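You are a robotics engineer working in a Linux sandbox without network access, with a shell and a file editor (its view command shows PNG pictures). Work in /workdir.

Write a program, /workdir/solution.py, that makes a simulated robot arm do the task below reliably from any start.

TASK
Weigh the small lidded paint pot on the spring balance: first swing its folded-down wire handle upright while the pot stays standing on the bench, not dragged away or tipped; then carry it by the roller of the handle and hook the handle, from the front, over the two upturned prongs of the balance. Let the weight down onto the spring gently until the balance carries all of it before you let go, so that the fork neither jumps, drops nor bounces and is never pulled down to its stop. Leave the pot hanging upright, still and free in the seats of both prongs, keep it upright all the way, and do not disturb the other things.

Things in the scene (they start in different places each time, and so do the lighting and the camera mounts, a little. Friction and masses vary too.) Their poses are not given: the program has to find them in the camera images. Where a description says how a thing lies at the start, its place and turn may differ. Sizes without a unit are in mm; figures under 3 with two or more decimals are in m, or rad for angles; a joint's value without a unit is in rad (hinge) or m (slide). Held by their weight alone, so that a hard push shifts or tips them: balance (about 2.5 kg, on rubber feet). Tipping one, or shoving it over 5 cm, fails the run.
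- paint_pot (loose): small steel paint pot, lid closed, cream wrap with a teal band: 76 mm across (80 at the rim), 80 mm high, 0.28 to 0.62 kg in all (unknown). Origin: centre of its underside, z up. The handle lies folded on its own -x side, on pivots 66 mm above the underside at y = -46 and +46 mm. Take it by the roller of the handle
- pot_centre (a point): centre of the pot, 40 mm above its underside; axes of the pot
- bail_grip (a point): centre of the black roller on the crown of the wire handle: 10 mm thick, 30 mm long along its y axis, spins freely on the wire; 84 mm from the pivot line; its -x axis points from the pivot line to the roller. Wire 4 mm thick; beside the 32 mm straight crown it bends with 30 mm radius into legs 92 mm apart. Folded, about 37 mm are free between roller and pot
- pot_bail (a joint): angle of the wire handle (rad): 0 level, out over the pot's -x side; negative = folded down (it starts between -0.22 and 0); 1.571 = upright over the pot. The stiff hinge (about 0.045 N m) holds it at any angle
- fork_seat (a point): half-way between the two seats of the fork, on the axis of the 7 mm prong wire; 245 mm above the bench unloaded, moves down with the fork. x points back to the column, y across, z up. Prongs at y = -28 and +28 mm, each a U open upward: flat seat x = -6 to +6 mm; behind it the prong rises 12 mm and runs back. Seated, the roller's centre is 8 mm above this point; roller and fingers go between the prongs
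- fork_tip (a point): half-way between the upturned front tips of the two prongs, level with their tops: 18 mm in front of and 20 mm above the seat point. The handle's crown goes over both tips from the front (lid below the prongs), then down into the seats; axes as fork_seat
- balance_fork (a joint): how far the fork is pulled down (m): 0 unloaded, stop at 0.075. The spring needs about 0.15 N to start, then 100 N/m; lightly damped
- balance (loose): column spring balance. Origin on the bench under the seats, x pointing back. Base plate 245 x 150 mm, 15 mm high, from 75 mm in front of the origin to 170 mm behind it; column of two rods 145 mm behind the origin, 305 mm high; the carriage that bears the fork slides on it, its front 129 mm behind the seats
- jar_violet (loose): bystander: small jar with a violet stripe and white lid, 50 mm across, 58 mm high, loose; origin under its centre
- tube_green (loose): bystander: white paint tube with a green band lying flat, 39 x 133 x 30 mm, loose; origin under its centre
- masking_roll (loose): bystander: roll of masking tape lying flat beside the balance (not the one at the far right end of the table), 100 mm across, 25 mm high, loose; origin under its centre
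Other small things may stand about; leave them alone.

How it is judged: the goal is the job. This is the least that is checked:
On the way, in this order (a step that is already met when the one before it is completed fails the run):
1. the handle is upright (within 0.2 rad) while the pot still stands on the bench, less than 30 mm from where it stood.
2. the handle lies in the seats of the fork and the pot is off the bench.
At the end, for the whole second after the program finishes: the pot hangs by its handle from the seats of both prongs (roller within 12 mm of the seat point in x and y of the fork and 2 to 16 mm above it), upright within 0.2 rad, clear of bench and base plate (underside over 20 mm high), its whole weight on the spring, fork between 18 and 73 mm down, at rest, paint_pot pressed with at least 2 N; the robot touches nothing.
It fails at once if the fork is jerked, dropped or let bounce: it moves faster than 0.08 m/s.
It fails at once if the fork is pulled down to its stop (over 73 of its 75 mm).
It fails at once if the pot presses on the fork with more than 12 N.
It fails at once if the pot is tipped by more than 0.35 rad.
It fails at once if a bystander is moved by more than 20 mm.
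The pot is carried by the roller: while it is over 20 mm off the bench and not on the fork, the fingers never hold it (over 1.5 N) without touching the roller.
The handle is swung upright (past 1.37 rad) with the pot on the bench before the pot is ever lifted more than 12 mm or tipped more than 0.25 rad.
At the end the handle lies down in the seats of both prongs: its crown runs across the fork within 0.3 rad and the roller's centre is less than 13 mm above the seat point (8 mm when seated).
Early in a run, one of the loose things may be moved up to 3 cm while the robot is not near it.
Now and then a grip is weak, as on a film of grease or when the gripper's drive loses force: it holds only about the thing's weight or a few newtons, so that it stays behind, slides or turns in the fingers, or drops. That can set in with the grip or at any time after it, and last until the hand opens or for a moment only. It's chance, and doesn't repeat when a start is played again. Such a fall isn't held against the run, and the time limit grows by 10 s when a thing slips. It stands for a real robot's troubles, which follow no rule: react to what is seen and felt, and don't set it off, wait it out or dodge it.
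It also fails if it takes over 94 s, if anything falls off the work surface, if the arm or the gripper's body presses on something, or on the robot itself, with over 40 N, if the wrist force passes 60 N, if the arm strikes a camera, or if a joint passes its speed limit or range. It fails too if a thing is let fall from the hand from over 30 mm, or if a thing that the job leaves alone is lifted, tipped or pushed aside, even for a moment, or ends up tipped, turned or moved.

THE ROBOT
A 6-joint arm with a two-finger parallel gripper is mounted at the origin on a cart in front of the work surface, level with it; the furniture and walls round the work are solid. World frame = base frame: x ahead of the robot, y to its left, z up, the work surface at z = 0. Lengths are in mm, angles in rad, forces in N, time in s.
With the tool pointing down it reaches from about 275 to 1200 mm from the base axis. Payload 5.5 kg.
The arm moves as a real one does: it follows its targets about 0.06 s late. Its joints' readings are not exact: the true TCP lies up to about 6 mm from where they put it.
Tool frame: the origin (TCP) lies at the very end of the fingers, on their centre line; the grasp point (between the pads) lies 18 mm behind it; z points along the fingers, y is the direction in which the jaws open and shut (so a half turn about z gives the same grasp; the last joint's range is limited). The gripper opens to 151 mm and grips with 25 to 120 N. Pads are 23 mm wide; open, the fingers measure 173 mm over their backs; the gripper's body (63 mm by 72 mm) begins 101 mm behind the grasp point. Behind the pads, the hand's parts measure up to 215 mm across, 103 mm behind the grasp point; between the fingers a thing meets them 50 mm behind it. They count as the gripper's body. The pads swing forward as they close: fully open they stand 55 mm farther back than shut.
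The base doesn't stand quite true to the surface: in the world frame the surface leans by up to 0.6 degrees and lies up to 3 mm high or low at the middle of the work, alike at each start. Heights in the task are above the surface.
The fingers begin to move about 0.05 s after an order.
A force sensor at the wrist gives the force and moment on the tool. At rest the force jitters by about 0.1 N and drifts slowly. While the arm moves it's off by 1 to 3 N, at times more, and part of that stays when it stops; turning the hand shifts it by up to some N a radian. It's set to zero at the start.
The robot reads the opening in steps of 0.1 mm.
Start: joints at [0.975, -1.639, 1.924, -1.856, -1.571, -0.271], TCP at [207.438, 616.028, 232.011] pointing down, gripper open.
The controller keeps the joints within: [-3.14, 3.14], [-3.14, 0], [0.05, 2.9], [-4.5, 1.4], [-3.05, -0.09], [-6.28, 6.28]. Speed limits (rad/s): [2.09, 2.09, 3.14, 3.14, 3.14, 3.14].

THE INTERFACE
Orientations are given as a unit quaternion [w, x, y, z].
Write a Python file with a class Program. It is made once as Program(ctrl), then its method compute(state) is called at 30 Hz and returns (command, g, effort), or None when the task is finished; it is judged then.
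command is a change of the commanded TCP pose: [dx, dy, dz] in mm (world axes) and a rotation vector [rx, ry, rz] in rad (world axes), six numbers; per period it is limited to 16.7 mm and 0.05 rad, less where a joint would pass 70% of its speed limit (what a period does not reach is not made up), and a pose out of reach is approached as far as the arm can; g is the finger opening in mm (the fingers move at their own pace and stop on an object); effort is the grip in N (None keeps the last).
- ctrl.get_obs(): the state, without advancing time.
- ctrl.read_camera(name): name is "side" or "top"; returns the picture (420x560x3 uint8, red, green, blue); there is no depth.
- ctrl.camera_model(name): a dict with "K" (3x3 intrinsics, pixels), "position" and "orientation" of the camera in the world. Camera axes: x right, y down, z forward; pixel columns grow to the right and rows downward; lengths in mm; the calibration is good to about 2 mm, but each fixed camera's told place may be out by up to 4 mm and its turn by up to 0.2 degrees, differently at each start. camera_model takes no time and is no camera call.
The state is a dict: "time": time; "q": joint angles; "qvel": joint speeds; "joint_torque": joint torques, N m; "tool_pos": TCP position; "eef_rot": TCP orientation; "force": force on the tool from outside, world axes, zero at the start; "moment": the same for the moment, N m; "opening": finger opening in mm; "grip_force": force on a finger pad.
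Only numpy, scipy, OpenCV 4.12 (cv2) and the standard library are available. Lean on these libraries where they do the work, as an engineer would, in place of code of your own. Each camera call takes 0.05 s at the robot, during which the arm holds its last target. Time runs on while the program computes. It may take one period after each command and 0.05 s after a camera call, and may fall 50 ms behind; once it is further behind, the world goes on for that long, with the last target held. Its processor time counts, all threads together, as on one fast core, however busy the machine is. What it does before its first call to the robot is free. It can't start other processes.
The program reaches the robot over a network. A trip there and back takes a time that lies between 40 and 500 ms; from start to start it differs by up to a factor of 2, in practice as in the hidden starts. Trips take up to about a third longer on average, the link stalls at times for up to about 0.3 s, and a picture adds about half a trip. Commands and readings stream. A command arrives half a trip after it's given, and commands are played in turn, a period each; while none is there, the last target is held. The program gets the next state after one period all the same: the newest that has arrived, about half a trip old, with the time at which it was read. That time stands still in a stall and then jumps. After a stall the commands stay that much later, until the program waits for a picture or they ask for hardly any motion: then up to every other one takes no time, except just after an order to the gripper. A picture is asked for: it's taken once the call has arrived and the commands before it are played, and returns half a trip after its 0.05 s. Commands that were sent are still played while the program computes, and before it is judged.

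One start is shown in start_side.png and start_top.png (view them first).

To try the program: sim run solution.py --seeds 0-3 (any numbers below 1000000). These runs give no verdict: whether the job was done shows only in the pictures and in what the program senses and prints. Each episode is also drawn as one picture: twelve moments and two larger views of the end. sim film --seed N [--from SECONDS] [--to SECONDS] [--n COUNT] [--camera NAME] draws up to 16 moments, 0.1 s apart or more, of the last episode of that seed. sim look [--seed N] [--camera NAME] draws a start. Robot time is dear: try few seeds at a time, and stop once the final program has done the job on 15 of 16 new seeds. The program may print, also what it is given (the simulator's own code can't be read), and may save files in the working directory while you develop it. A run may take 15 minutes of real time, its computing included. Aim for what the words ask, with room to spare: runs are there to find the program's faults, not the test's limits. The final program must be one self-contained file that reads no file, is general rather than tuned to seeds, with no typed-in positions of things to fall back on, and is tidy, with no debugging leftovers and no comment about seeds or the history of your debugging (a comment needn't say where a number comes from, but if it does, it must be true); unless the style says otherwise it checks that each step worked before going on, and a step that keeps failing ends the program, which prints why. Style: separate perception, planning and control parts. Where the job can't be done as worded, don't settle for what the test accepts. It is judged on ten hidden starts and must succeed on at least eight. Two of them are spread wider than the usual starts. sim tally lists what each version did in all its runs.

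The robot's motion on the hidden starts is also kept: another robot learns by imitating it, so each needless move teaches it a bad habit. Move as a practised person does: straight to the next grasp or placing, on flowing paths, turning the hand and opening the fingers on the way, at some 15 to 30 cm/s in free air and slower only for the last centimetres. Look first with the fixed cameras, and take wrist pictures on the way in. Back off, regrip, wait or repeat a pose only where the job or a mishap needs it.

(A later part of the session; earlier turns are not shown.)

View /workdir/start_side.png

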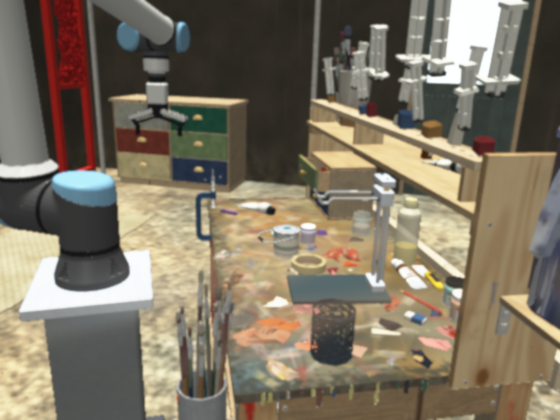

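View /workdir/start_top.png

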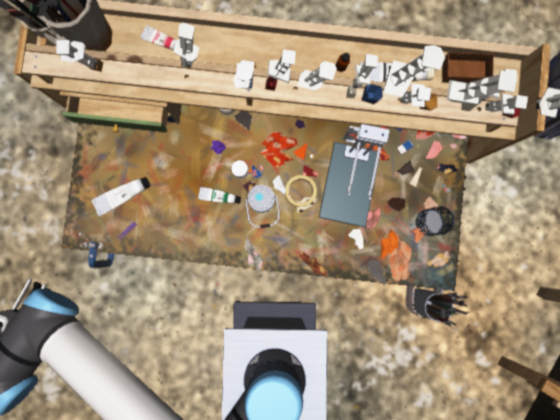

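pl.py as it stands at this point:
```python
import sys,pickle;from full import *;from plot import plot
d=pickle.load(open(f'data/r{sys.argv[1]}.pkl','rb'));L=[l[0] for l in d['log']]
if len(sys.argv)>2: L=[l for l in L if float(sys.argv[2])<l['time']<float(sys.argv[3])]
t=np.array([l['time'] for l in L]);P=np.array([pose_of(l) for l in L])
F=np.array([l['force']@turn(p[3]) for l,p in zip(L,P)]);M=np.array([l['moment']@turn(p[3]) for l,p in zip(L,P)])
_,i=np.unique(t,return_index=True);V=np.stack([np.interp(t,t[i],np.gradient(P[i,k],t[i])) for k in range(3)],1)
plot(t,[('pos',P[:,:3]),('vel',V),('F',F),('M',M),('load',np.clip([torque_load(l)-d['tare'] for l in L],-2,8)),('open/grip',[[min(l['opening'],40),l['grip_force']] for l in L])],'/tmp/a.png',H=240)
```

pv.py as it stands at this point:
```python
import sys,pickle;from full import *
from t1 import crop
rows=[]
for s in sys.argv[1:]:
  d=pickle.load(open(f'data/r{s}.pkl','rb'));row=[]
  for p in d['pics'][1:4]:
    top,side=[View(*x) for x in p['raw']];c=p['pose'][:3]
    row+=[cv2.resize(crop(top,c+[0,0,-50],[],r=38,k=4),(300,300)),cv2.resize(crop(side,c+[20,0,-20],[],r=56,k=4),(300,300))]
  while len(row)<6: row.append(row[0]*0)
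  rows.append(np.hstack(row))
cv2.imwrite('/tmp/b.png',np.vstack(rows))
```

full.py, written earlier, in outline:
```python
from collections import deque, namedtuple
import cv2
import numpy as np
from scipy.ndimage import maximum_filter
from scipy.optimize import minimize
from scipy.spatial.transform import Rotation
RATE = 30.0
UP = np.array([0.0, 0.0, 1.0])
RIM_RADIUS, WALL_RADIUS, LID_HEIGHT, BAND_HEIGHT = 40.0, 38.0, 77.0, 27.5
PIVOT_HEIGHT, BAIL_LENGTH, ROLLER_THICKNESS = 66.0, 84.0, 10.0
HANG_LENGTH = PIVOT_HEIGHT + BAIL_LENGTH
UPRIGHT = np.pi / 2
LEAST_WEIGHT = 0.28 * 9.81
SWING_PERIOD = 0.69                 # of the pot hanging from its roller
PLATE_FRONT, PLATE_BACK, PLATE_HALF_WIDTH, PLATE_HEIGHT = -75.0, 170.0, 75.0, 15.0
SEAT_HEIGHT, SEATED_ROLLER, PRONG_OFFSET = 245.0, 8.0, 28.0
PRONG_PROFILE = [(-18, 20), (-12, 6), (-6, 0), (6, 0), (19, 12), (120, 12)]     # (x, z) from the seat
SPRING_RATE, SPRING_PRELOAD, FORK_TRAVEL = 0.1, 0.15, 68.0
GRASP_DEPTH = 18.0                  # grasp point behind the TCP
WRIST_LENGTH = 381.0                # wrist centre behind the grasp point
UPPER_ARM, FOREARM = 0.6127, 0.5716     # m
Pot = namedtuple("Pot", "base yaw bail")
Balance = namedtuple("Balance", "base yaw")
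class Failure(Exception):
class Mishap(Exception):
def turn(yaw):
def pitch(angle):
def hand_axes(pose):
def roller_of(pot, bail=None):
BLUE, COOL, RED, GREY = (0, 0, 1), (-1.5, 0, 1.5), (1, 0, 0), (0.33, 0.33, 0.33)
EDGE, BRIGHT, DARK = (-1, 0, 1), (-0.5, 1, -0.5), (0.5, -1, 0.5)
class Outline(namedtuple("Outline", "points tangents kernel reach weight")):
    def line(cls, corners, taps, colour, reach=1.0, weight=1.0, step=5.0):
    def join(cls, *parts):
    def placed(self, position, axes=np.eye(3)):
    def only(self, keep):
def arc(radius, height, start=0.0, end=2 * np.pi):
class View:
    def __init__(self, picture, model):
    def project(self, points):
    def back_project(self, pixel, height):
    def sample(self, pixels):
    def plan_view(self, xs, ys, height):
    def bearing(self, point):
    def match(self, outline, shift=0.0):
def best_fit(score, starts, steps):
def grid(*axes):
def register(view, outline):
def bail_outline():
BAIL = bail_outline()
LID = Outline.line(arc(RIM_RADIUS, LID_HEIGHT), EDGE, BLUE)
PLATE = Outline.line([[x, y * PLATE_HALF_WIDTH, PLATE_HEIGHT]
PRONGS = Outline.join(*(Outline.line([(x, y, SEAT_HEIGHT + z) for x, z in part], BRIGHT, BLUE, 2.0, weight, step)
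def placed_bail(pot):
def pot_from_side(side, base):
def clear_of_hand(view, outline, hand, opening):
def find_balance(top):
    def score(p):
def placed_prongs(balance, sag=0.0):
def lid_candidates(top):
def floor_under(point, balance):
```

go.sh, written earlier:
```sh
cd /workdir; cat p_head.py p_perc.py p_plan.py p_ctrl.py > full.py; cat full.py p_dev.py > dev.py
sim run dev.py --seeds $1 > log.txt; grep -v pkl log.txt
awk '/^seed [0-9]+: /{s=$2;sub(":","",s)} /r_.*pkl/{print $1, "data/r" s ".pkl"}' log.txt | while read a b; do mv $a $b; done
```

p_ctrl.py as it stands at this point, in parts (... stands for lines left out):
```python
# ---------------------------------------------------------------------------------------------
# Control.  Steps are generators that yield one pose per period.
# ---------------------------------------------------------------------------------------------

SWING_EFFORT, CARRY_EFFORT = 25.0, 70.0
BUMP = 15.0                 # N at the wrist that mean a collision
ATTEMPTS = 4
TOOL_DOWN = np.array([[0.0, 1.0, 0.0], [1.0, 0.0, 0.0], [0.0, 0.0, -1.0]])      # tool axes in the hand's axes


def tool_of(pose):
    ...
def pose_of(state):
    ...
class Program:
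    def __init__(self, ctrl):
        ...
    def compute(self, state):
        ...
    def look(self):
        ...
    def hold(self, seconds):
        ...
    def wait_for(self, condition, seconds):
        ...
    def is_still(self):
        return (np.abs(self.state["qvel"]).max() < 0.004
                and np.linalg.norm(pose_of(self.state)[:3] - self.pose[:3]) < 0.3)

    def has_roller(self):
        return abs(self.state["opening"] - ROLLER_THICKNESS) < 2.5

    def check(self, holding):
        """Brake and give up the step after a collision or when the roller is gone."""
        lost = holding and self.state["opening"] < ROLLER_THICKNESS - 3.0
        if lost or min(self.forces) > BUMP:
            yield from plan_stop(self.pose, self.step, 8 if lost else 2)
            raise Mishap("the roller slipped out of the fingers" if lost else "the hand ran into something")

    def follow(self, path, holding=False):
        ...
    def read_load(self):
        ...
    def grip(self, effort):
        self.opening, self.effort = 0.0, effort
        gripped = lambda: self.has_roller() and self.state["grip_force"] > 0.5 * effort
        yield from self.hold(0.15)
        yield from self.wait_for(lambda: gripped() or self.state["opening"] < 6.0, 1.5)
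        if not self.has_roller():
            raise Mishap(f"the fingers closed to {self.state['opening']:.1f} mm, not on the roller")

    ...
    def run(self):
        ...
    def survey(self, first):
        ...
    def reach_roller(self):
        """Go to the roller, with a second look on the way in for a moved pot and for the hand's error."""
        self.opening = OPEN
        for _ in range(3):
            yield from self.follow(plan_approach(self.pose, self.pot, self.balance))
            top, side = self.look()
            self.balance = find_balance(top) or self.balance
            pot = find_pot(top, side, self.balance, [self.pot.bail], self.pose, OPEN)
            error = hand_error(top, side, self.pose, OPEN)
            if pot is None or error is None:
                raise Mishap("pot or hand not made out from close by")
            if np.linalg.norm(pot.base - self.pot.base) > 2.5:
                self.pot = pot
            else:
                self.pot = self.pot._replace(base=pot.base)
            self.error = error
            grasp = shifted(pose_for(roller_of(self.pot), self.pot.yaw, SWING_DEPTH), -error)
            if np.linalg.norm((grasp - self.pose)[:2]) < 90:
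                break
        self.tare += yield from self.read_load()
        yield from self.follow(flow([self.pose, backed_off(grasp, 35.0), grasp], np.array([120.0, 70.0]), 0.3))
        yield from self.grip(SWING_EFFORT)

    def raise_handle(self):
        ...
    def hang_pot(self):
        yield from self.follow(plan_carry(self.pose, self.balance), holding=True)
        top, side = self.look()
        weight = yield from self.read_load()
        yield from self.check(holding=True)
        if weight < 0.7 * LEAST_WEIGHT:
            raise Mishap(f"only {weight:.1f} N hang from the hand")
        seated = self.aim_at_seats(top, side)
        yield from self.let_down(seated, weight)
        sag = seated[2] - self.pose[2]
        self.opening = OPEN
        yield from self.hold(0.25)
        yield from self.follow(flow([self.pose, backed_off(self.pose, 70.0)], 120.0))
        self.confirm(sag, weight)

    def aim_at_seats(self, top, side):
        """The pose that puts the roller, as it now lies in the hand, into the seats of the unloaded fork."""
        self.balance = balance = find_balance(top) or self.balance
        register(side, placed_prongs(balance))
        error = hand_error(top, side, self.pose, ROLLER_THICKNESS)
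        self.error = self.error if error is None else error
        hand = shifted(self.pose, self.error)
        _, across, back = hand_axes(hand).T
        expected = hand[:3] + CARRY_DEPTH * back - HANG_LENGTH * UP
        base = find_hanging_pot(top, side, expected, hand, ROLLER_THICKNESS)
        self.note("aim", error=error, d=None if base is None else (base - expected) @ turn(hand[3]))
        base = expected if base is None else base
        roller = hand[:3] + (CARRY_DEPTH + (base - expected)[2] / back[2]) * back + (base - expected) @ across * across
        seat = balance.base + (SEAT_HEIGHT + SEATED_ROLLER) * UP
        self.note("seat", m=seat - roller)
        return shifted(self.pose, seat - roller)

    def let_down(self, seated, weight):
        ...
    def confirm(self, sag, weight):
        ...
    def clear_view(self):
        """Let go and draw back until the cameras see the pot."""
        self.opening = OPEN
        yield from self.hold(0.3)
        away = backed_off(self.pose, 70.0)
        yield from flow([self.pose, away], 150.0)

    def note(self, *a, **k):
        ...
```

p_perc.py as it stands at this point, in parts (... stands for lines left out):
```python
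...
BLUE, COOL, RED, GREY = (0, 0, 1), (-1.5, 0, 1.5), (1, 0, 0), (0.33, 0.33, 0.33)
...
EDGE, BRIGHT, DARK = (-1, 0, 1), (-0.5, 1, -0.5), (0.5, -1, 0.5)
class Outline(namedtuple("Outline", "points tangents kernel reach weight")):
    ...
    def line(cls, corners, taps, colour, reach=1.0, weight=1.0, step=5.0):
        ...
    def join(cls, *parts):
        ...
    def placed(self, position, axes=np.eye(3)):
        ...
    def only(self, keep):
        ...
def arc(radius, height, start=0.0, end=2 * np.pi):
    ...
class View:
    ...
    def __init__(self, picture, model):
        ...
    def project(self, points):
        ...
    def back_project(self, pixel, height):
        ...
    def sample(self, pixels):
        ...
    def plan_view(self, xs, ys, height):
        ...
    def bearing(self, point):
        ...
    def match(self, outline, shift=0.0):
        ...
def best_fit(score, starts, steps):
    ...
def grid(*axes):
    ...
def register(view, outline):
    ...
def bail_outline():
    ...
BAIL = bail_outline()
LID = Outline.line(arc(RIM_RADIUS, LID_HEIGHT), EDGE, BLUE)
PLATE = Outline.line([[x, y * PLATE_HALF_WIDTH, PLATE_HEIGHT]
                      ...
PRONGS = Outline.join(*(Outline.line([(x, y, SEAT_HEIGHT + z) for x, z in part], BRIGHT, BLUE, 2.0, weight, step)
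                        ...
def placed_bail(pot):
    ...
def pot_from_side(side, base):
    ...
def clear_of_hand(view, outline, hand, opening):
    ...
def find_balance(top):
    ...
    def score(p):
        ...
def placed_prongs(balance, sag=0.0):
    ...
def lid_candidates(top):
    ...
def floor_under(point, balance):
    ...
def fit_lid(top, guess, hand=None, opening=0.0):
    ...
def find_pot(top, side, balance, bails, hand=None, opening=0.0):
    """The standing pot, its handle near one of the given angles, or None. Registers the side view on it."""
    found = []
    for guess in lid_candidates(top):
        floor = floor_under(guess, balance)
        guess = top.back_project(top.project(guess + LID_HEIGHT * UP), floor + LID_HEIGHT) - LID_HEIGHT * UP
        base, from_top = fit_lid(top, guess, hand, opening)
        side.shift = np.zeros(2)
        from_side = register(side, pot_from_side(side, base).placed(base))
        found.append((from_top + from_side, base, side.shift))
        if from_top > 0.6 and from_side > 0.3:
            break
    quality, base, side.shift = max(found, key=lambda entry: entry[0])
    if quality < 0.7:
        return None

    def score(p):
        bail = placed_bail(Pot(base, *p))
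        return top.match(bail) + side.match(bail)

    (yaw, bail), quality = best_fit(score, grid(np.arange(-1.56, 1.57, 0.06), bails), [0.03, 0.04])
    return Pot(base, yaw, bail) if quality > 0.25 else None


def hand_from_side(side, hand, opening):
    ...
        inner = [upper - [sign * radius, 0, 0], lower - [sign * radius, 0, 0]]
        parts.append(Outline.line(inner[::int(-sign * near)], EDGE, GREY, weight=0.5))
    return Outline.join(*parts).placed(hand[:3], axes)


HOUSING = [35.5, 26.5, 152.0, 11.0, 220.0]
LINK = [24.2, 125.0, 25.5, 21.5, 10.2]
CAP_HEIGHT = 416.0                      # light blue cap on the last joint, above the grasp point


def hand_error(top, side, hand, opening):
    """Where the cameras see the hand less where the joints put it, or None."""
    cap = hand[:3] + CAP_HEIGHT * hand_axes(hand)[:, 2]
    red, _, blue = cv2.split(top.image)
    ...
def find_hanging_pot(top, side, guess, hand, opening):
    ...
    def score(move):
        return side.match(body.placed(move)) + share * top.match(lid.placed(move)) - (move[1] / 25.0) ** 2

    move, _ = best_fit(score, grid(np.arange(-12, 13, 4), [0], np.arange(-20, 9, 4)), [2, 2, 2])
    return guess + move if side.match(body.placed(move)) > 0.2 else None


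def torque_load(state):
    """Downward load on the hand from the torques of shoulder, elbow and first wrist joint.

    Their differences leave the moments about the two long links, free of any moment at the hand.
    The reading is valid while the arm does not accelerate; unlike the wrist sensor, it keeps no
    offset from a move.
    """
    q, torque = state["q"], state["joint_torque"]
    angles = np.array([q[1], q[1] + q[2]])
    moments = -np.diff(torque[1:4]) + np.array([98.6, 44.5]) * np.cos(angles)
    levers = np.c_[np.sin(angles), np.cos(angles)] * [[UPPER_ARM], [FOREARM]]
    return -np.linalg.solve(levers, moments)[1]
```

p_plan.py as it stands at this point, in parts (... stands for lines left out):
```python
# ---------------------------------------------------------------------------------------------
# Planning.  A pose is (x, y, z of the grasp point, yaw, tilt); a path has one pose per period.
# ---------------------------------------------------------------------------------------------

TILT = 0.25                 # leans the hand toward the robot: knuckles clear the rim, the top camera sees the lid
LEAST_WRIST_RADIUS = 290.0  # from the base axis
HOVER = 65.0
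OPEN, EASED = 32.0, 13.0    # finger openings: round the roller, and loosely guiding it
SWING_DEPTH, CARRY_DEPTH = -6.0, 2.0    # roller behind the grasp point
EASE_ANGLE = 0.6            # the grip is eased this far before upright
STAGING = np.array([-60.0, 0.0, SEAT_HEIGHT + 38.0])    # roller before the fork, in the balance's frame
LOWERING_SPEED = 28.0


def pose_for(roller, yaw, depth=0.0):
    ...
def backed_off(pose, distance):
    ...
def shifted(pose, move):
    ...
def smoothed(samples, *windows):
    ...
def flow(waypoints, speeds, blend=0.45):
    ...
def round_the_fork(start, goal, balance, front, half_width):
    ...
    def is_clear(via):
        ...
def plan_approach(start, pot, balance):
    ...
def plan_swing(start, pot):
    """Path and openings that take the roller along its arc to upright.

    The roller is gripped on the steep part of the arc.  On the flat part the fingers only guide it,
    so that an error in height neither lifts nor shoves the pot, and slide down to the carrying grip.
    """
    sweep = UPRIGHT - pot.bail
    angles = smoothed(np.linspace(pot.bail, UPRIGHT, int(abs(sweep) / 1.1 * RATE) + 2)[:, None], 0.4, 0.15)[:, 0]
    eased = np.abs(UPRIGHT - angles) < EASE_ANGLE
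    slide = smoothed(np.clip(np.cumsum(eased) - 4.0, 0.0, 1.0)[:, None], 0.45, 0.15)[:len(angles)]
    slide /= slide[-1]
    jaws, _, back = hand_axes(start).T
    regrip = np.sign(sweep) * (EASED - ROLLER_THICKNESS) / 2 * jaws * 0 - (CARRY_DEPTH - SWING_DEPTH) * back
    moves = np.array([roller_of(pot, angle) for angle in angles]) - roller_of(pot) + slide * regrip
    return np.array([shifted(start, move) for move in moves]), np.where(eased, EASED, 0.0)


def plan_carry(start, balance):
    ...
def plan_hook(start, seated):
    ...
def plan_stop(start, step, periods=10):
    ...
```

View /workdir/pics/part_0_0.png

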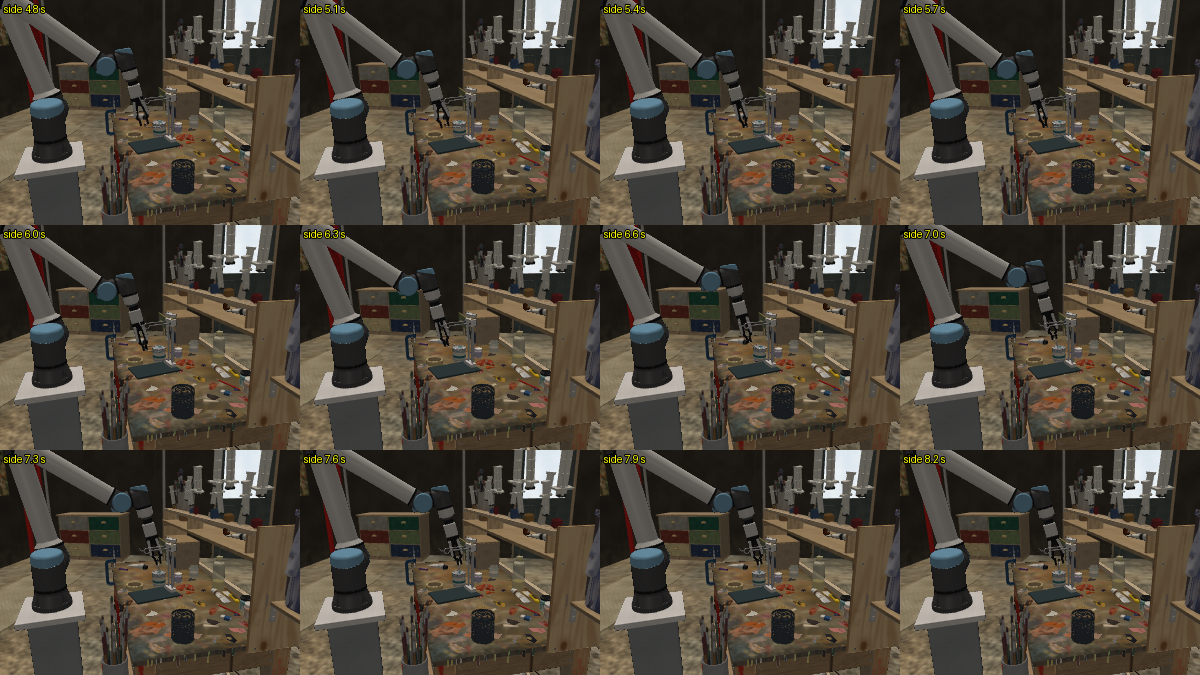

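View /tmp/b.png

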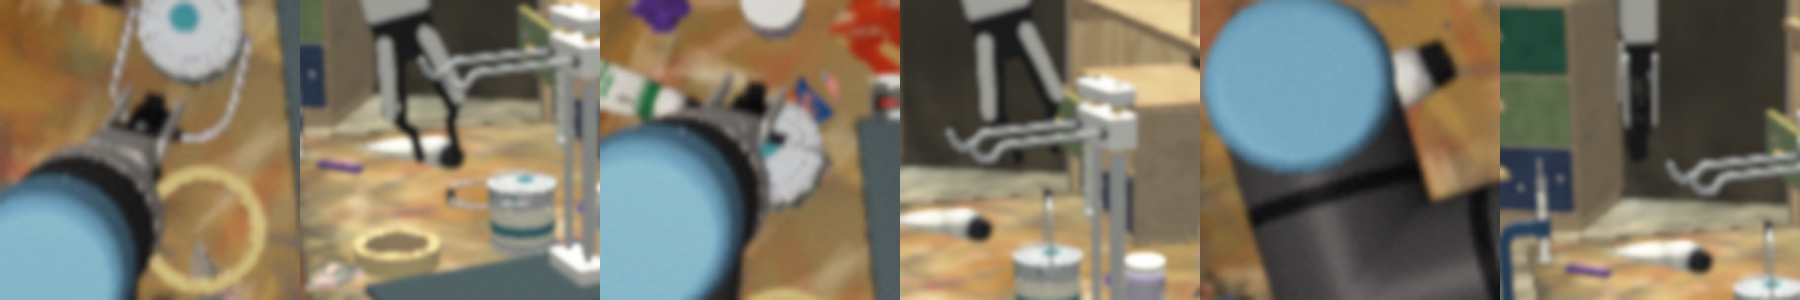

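```bash
cd /workdir; cat > ed.py <<'E'
def sub(fn,*pairs):
    s=open(fn).read()
    for a,b in zip(pairs[::2],pairs[1::2]):
        assert s.count(a)==1,(s.count(a),a)
        s=s.replace(a,b)
    open(fn,'w').write(s)
E
python3 - <<'E'
from ed import sub
sub('p_ctrl.py',"SWING_EFFORT, CARRY_EFFORT = 25.0, 70.0","SWING_EFFORT, CARRY_EFFORT = 25.0, 55.0\nROLLER_GRIP = (4.0, 11.0)   # openings at which the soft pads hold the roller, not the wire or nothing",
'return abs(self.state["opening"] - ROLLER_THICKNESS) < 2.5','return ROLLER_GRIP[0] < self.state["opening"] < ROLLER_GRIP[1]',
'self.state["opening"] < ROLLER_THICKNESS - 3.0','self.state["opening"] < ROLLER_GRIP[0]',
'self.state["opening"] < 6.0','self.state["opening"] < ROLLER_GRIP[0]',
"""        self.opening = OPEN
        yield from self.hold(0.25)
""","""        for self.opening in np.linspace(self.state["opening"], ROLLER_THICKNESS, 15):
            yield self.pose
        self.opening = OPEN
        yield from self.hold(0.2)
""",
"self.pose, ROLLER_THICKNESS)\n        self.error","self.pose, self.state[\"opening\"])\n        self.error",
"""        yield from flow([self.pose, away], 150.0)""","""        aside = shifted(away, turn(away[3]) @ [-80.0, 0.0, 0.0])
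        yield from flow([self.pose, away, aside], 180.0)""")
sub('p_perc.py','''        if from_top > 0.6 and from_side > 0.3:
            break
    quality, base, side.shift = max(found, key=lambda entry: entry[0])
    if quality < 0.7:
        return None
''','''        if from_top > 0.55 and from_side > 0.25:
            break
    else:
        return None
''',"        found.append((from_top + from_side, base, side.shift))\n","","    found = []\n","")
sub('p_plan.py',"""    jaws, _, back = hand_axes(start).T
    regrip = np.sign(sweep) * (EASED - ROLLER_THICKNESS) / 2 * jaws * 0 - (CARRY_DEPTH - SWING_DEPTH) * back
""","    regrip = (SWING_DEPTH - CARRY_DEPTH) * hand_axes(start)[:, 2]\n","32.0, 13.0","32.0, 12.0")
E
bash go.sh 0-1; python3 pl.py 0; python3 pv.py 0 1
```

View /tmp/a.png

View /tmp/b.png

```text
seed 0: ran (22.9 s, 0.1 s of it while the program computed)
  peaks (forces smoothed over 0.04 s; joint_speed as a share of its limit): {'wrist_N': 5.51, 'joint_speed': 0.31}
  printed:
    14.1 aim {'error': array([ 4.25,  0.27, -1.55]), 'd': array([-0.69, -1.98, -0.07])}
    14.1 seat {'m': array([ 54.94,   8.22, -28.38])}
    18.3 load {'load': np.float64(0.42), 'w': np.float64(5.03), 'sag': np.float64(44.41)}
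    19.2 load {'load': np.float64(0.01), 'w': np.float64(5.03), 'sag': np.float64(48.64)}
    21.0 end {'d': array([-1.  ,  0.31, -1.18])}
    The pot hangs on the balance: 0.51 kg, fork 49 mm down.
    pot Pot(base=array([598.18,  98.91,   0.  ]), yaw=np.float64(-0.2456650400161732), bail=np.float64(-0.008085594177246094)) err [ 4.25  0.27 -1.55]
seed 1: ran (24.49 s, 0.05 s of it while the program computed)
  peaks (forces smoothed over 0.04 s; joint_speed as a share of its limit): {'wrist_N': 5.72, 'joint_speed': 0.51}
  printed:
    15.1 aim {'error': array([-0.88,  0.6 , -1.77]), 'd': array([-1.72,  4.43,  0.72])}
    15.1 seat {'m': array([ 60.68,  -7.58, -28.95])}
    19.3 load {'load': np.float64(0.49), 'w': np.float64(4.7), 'sag': np.float64(41.76)}
    20.1 load {'load': np.float64(0.13), 'w': np.float64(4.7), 'sag': np.float64(46.63)}
    20.8 load {'load': np.float64(-0.06), 'w': np.float64(4.7), 'sag': np.float64(47.88)}
    22.6 end {'d': array([-0.54, -0.15, -0.72])}
    The pot hangs on the balance: 0.48 kg, fork 48 mm down.
    pot Pot(base=array([ 528.43, -273.26,    0.  ]), yaw=np.float64(0.376218109130861), bail=np.float64(-0.216019287109375)) err [-0.88  0.6  -1.77]
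seed 0 drawn, picture: /workdir/pics/film_30_0.png
seed 1 drawn, picture: /workdir/pics/film_30_1.png
2 run
```

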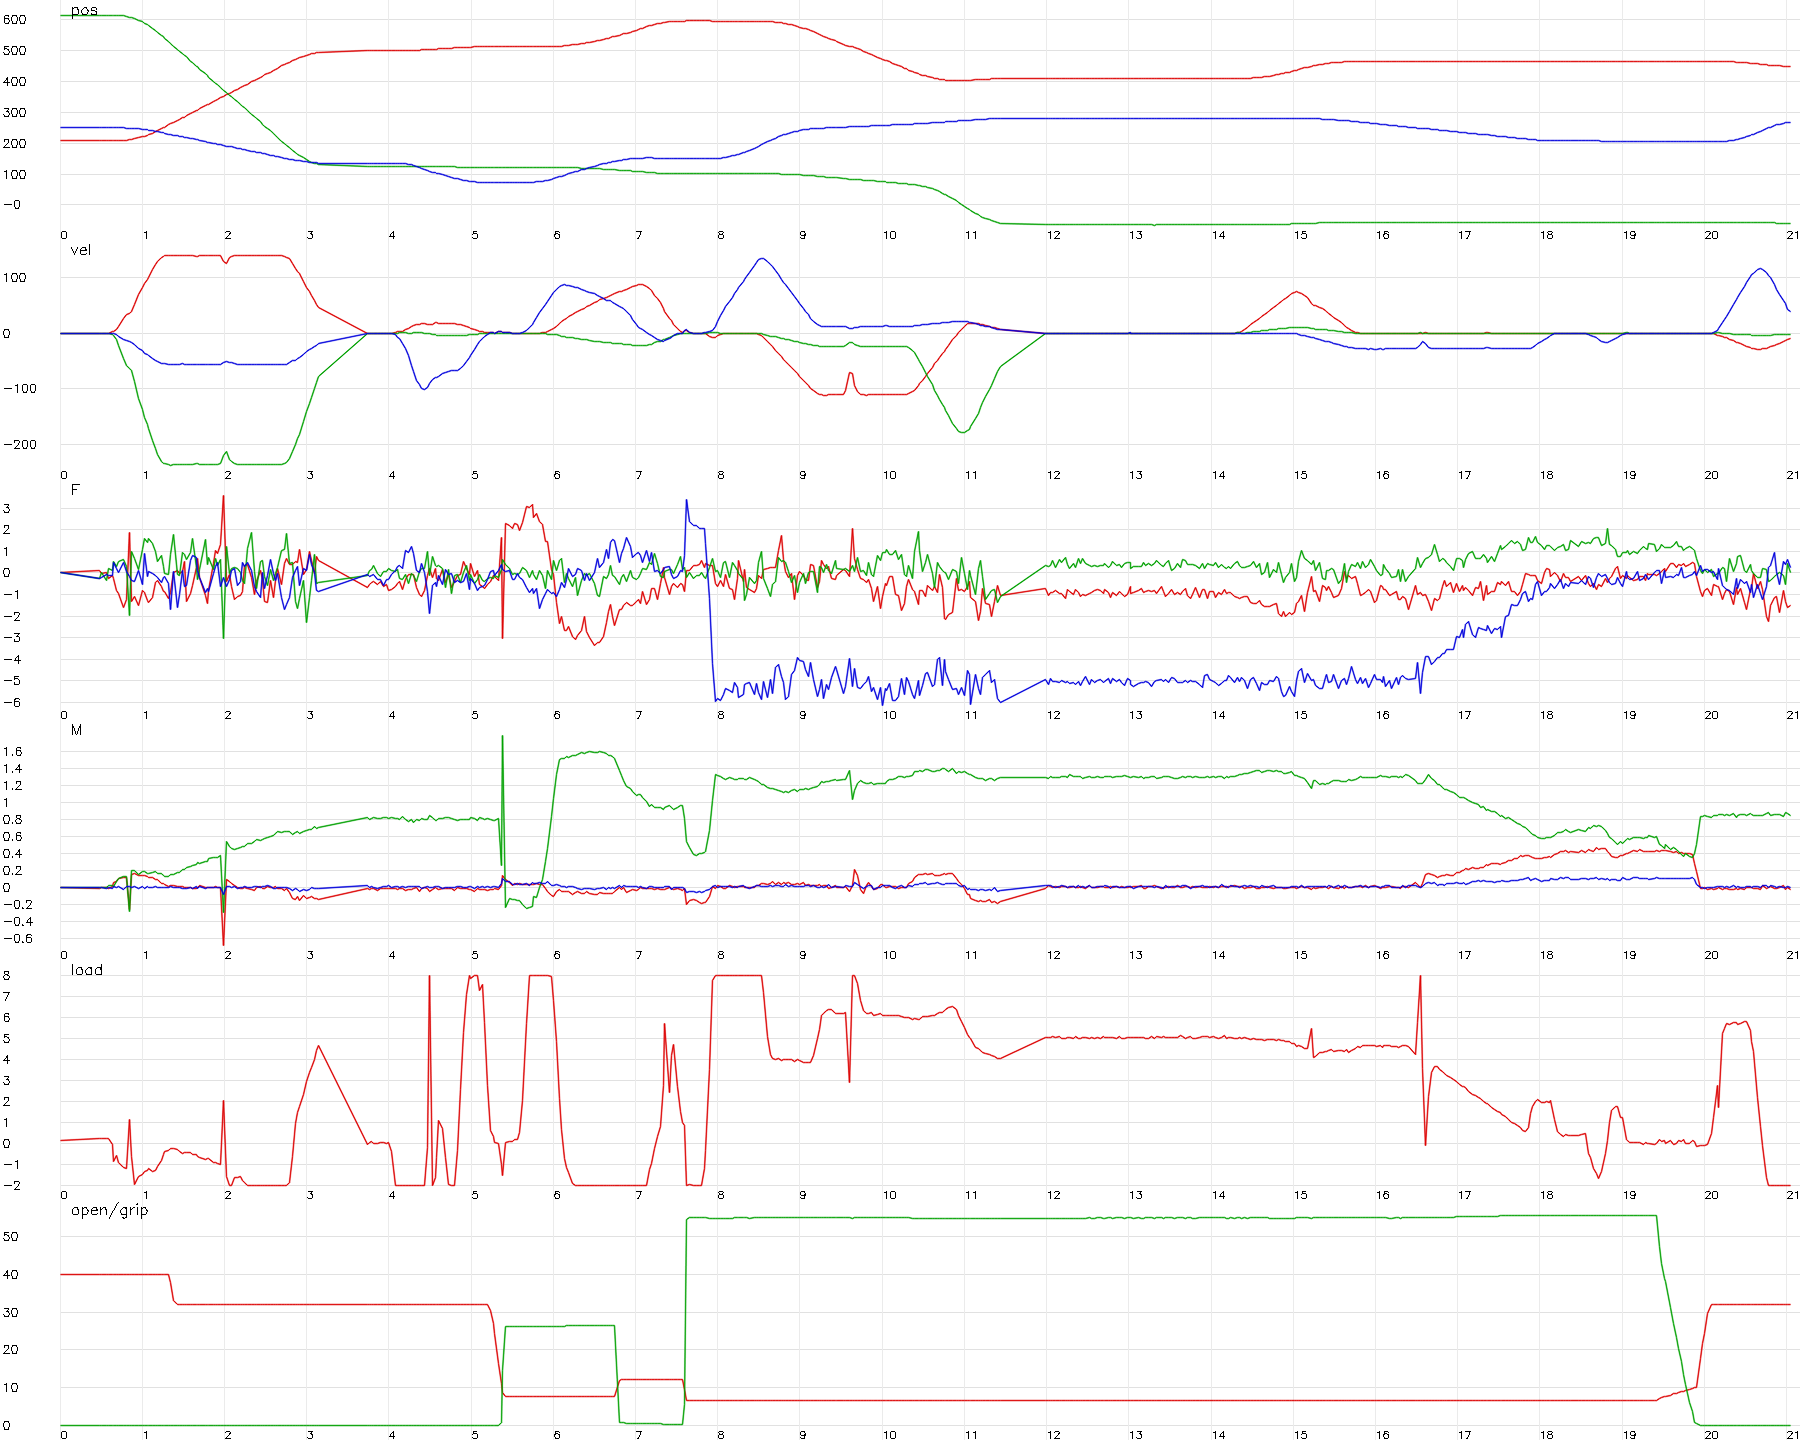

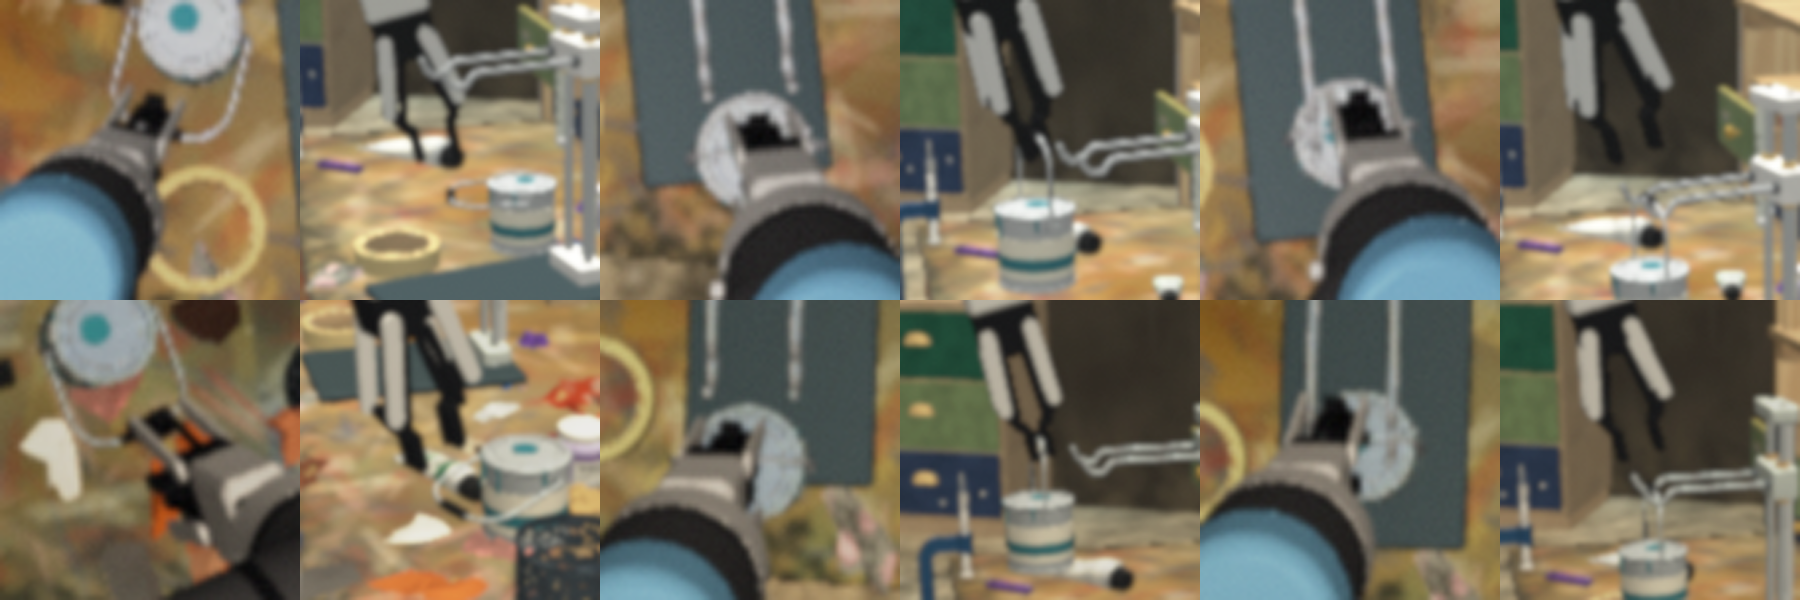

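```bash
cd /workdir; cat > a5.py <<'E'
import pickle;from full import *
from scipy.ndimage import maximum_filter1d as mf
d=pickle.load(open('data/h.pkl','rb'));L=[l[0] for l in d['log']]
t=np.array([l['time'] for l in L]);_,i=np.unique(t,return_index=True);L=[L[k] for k in i];t=t[i]
q,v,J=[np.array([l[k] for l in L]) for k in('q','qvel','joint_torque')];ac=np.gradient(v,t,axis=0)
a=q[:,1];b=a+q[:,2];u=J[:,1]-J[:,2];w=J[:,2]-J[:,3]
m=(mf(np.abs(v).max(1),9)<.004)|((t>16)&(t<31))
for y,an,k in((u,a,1),(w,b,2)):
    X=np.c_[np.cos(an),np.sin(an),np.sin(an)*np.cos(q[:,0]),np.sin(an)*np.sin(q[:,0]),v[:,k],-v[:,k+1],ac[:,2]]
    mm=m.copy()
    for _ in range(4):
        c=np.linalg.lstsq(X[mm],y[mm])[0];r=y-X@c;mm=m&(abs(r)<max(.06,2*r[mm].std()))
    print(c,r[mm].std())
for s in (0,1):
    d=pickle.load(open(f'data/r{s}.pkl','rb'));print(d['tare'])
    for st,p,o,e in d['log']:
        if 13<st['time']<13.1 or 15.8<st['time']<16.4 and s==0: print(np.round(pose_of(st)-p,2),np.round(st['qvel'],3),torque_load(st))
E
python3 a5.py
```

```text
[-99.0807838    0.32859907   0.44754349   0.5577189    2.74493413
   3.26273052  -2.69262325] 0.04227811267809568
[-4.44793917e+01  3.79978048e-01  2.17185186e-02  2.89441626e-01
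  5.64249034e-01  3.02224351e+00  3.03291064e+00] 0.04613479605820876
-0.1265943699597202
[-0.27  0.21 -0.57 -0.   -0.  ] [ 0.001  0.    -0.    -0.    -0.001  0.   ] 4.9205023085022965
[-0.27  0.21 -0.56 -0.   -0.  ] [ 0.001  0.    -0.001  0.001 -0.001 -0.   ] 4.91392202869788
[-0.27  0.21 -0.57 -0.   -0.  ] [-0.     0.     0.    -0.    -0.     0.001] 4.919261971396175
[-0.3   0.23  6.1  -0.   -0.  ] [ 0.     0.007  0.047 -0.054 -0.001  0.001] 4.4238856864707925
[-0.3   0.23  6.33 -0.   -0.  ] [-0.     0.007  0.047 -0.053 -0.002  0.   ] 4.5043720936718685
[-0.31  0.21  6.34 -0.   -0.  ] [-0.     0.006  0.047 -0.053 -0.002  0.001] 4.532737969295806
[-0.32  0.21  6.09 -0.   -0.  ] [-0.     0.007  0.047 -0.054  0.     0.   ] 4.521745012891523
[-0.33  0.21  6.32 -0.   -0.  ] [ 0.     0.008  0.046 -0.054 -0.     0.   ] 4.501865295170193
[-0.33  0.21  5.87 -0.   -0.  ] [-0.001  0.008  0.047 -0.054  0.     0.   ] 4.503339595098556
[-0.33  0.2   6.09 -0.   -0.  ] [ 0.     0.008  0.047 -0.054  0.    -0.   ] 4.482633221385636
[-0.33  0.21  5.86 -0.   -0.  ] [ 0.     0.008  0.045 -0.055 -0.001 -0.   ] 4.510557921948741
[-0.33  0.21  6.1  -0.   -0.  ] [ 0.     0.008  0.045 -0.054 -0.001  0.   ] 4.4404757200967095
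[-0.33  0.2   6.8  -0.   -0.  ] [ 0.     0.008  0.046 -0.054 -0.     0.   ] 4.494811006390223
[-0.33  0.21  6.8  -0.   -0.  ] [ 0.     0.008  0.045 -0.054 -0.     0.001] 4.49937263599312
[-0.33  0.21  6.57 -0.   -0.  ] [-0.     0.008  0.045 -0.054 -0.     0.   ] 4.498222235286459
[-0.34  0.21  6.56 -0.   -0.  ] [-0.     0.008  0.047 -0.056  0.    -0.001] 4.4891808354281375
[-0.33  0.21  6.1  -0.   -0.  ] [ 0.001  0.009  0.046 -0.054 -0.001 -0.   ] 4.46326083259151
[-0.33  0.21  6.1  -0.   -0.  ] [ 0.     0.009  0.047 -0.055  0.    -0.   ] 4.403839000689091
[-0.33  0.21  6.33 -0.   -0.  ] [-0.     0.009  0.046 -0.055 -0.     0.   ] 4.466669698859203
[-0.33  0.22  6.56 -0.   -0.  ] [-0.001  0.009  0.046 -0.055 -0.001  0.001] 4.501563064675839
[-0.33  0.2   6.57 -0.   -0.  ] [ 0.     0.009  0.047 -0.056  0.    -0.001] 4.507095293374184
-0.46403268043583573
[-0.34  0.02 -0.57 -0.   -0.  ] [-0. -0. -0.  0.  0.  0.] 4.244067208067868
[-0.33  0.04 -0.56 -0.   -0.  ] [-0.001  0.001  0.     0.001 -0.001  0.   ] 4.24373018380924
[-0.33  0.03 -0.56 -0.   -0.  ] [ 0.    -0.     0.001 -0.001  0.001  0.   ] 4.308870826756049
```

```bash
cd /workdir; python3 - <<'E'
from ed import sub
sub('p_perc.py',"""    moments = -np.diff(torque[1:4]) + np.array([98.6, 44.5]) * np.cos(angles)
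""","""    own_weight = LINK_MOMENTS * np.cos(angles) - LINK_LEAN @ [1.0, np.cos(q[0]), np.sin(q[0])] * np.sin(angles)
    moments = own_weight - np.diff((torque - JOINT_DRAG * state["qvel"])[1:4])
""","def torque_load","""LINK_MOMENTS = np.array([99.06, 44.47])
LINK_LEAN = np.array([[0.35, 0.42, 0.57], [0.34, 0.22, 0.26]])
JOINT_DRAG = 2.4


def torque_load""","CAP_HEIGHT = 416.0","CAP_HEIGHT = 405.0")
sub('p_ctrl.py',"self.pose[:3]) < 0.3)","self.pose[:3]) < 1.5)")
E
bash go.sh 2-7; python3 pv.py 2 3 4 5 6 7
```

View /tmp/b.png

```text
seed 2: ran (20.08 s, 0.11 s of it while the program computed)
  peaks (forces smoothed over 0.04 s; joint_speed as a share of its limit): {'wrist_N': 6.24, 'joint_speed': 0.3}
  printed:
    11.4 aim {'error': array([ 5.7 , -0.72, -1.74]), 'd': array([-1.13,  0.12,  0.49])}
    11.4 seat {'m': array([ 52.88, -12.82, -28.75])}
    16.1 load {'load': np.float64(0.05), 'w': np.float64(5.69), 'sag': np.float64(56.71)}
    17.9 end {'d': array([-0.15,  0.11, -0.61])}
    The pot hangs on the balance: 0.58 kg, fork 57 mm down.
    pot Pot(base=array([481.43, 224.53,   0.  ]), yaw=np.float64(-0.1053877258300769), bail=np.float64(-0.056275634765625006)) err [ 5.7  -0.72 -1.74]
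seed 3: ran (21.37 s, 0.11 s of it while the program computed)
  peaks (forces smoothed over 0.04 s; joint_speed as a share of its limit): {'wrist_N': 5.28, 'joint_speed': 0.42}
  printed:
    13.7 aim {'error': None, 'd': array([29.78,  6.07, -4.97])}
    13.7 seat {'m': array([ 86.89, -14.85, -26.35])}
    17.7 load {'load': np.float64(0.05), 'w': np.float64(3.81), 'sag': np.float64(23.64)}
    19.6 end {'d': array([ 3.66,  1.79, 11.13])}
    The pot hangs on the balance: 0.39 kg, fork 24 mm down.
    pot Pot(base=array([ 579.9 , -303.04,    0.  ]), yaw=np.float64(0.05980201721191545), bail=np.float64(-0.20158096313476564)) err [-3.79 -5.6   1.31]
seed 4: ran (20.47 s, 0.11 s of it while the program computed)
  peaks (forces smoothed over 0.04 s; joint_speed as a share of its limit): {'wrist_N': 5.47, 'joint_speed': 0.27}
  printed:
    12.0 aim {'error': array([-3.18,  1.83, -0.7 ]), 'd': array([-1.08,  1.17,  0.4 ])}
    12.0 seat {'m': array([ 62.28, -12.82, -29.71])}
    16.6 load {'load': np.float64(0.02), 'w': np.float64(4.97), 'sag': np.float64(49.78)}
    18.5 end {'d': array([-1.42,  0.63, -2.72])}
    The pot hangs on the balance: 0.51 kg, fork 50 mm down.
    pot Pot(base=array([598.26, 189.92,   0.  ]), yaw=np.float64(-0.12018676757812377), bail=np.float64(-0.09401123046875001)) err [-3.18  1.83 -0.7 ]
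seed 5: ran (21.53 s, 0.44 s of it while the program computed)
  peaks (forces smoothed over 0.04 s; joint_speed as a share of its limit): {'wrist_N': 3.79, 'joint_speed': 0.43}
  printed:
    4.7 s: pot or hand not made out from close by
    9.1 s: pot or hand not made out from close by
    13.4 s: pot or hand not made out from close by
    17.6 s: pot or hand not made out from close by
    Stopped: no success in 4 attempts
    pot Pot(base=array([ 551.08, -304.81,    0.  ]), yaw=np.float64(-0.3832988262176504), bail=np.float64(0.013846969604492165)) err [0. 0. 0.]
seed 6: ran (22.52 s, 0.13 s of it while the program computed)
  peaks (forces smoothed over 0.04 s; joint_speed as a share of its limit): {'wrist_N': 4.63, 'joint_speed': 0.29}
  printed:
    11.6 aim {'error': array([ 0.91, -3.28, -1.57]), 'd': array([11.9 ,  3.42,  9.75])}
    11.6 seat {'m': array([ 61.03,  -5.63, -38.18])}
    15.4 load {'load': np.float64(-0.0), 'w': np.float64(3.38), 'sag': np.float64(26.61)}
    17.2 end {'d': array([17.71, -0.35,  3.21])}
    17.2 s: the pot is not seen hanging from the seats
    Stopped: no standing pot in sight
    pot None err [ 0.91 -3.28 -1.57]
seed 7: ran (22.73 s, 0.12 s of it while the program computed)
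  peaks (forces smoothed over 0.04 s; joint_speed as a share of its limit): {'wrist_N': 5.5, 'joint_speed': 0.39}
  printed:
    12.2 aim {'error': array([ 5.98, -5.04,  9.97]), 'd': array([1.21, 0.02, 0.41])}
    12.2 seat {'m': array([ 86.37,  20.07, -40.38])}
    16.0 load {'load': np.float64(0.06), 'w': np.float64(4.76), 'sag': np.float64(19.01)}
    17.8 end {'d': array([-23.74,   3.26,  -2.18])}
    17.8 s: the pot is not seen hanging from the seats
    Stopped: no standing pot in sight
    pot None err [ 5.98 -5.04  9.97]
seed 2 drawn, picture: /workdir/pics/film_36_2.png
seed 3 drawn, picture: /workdir/pics/film_36_3.png
seed 4 drawn, picture: /workdir/pics/film_36_4.png
seed 5 drawn, picture: /workdir/pics/film_36_5.png
seed 6 drawn, picture: /workdir/pics/film_36_6.png
seed 7 drawn, picture: /workdir/pics/film_36_7.png
6 run
```

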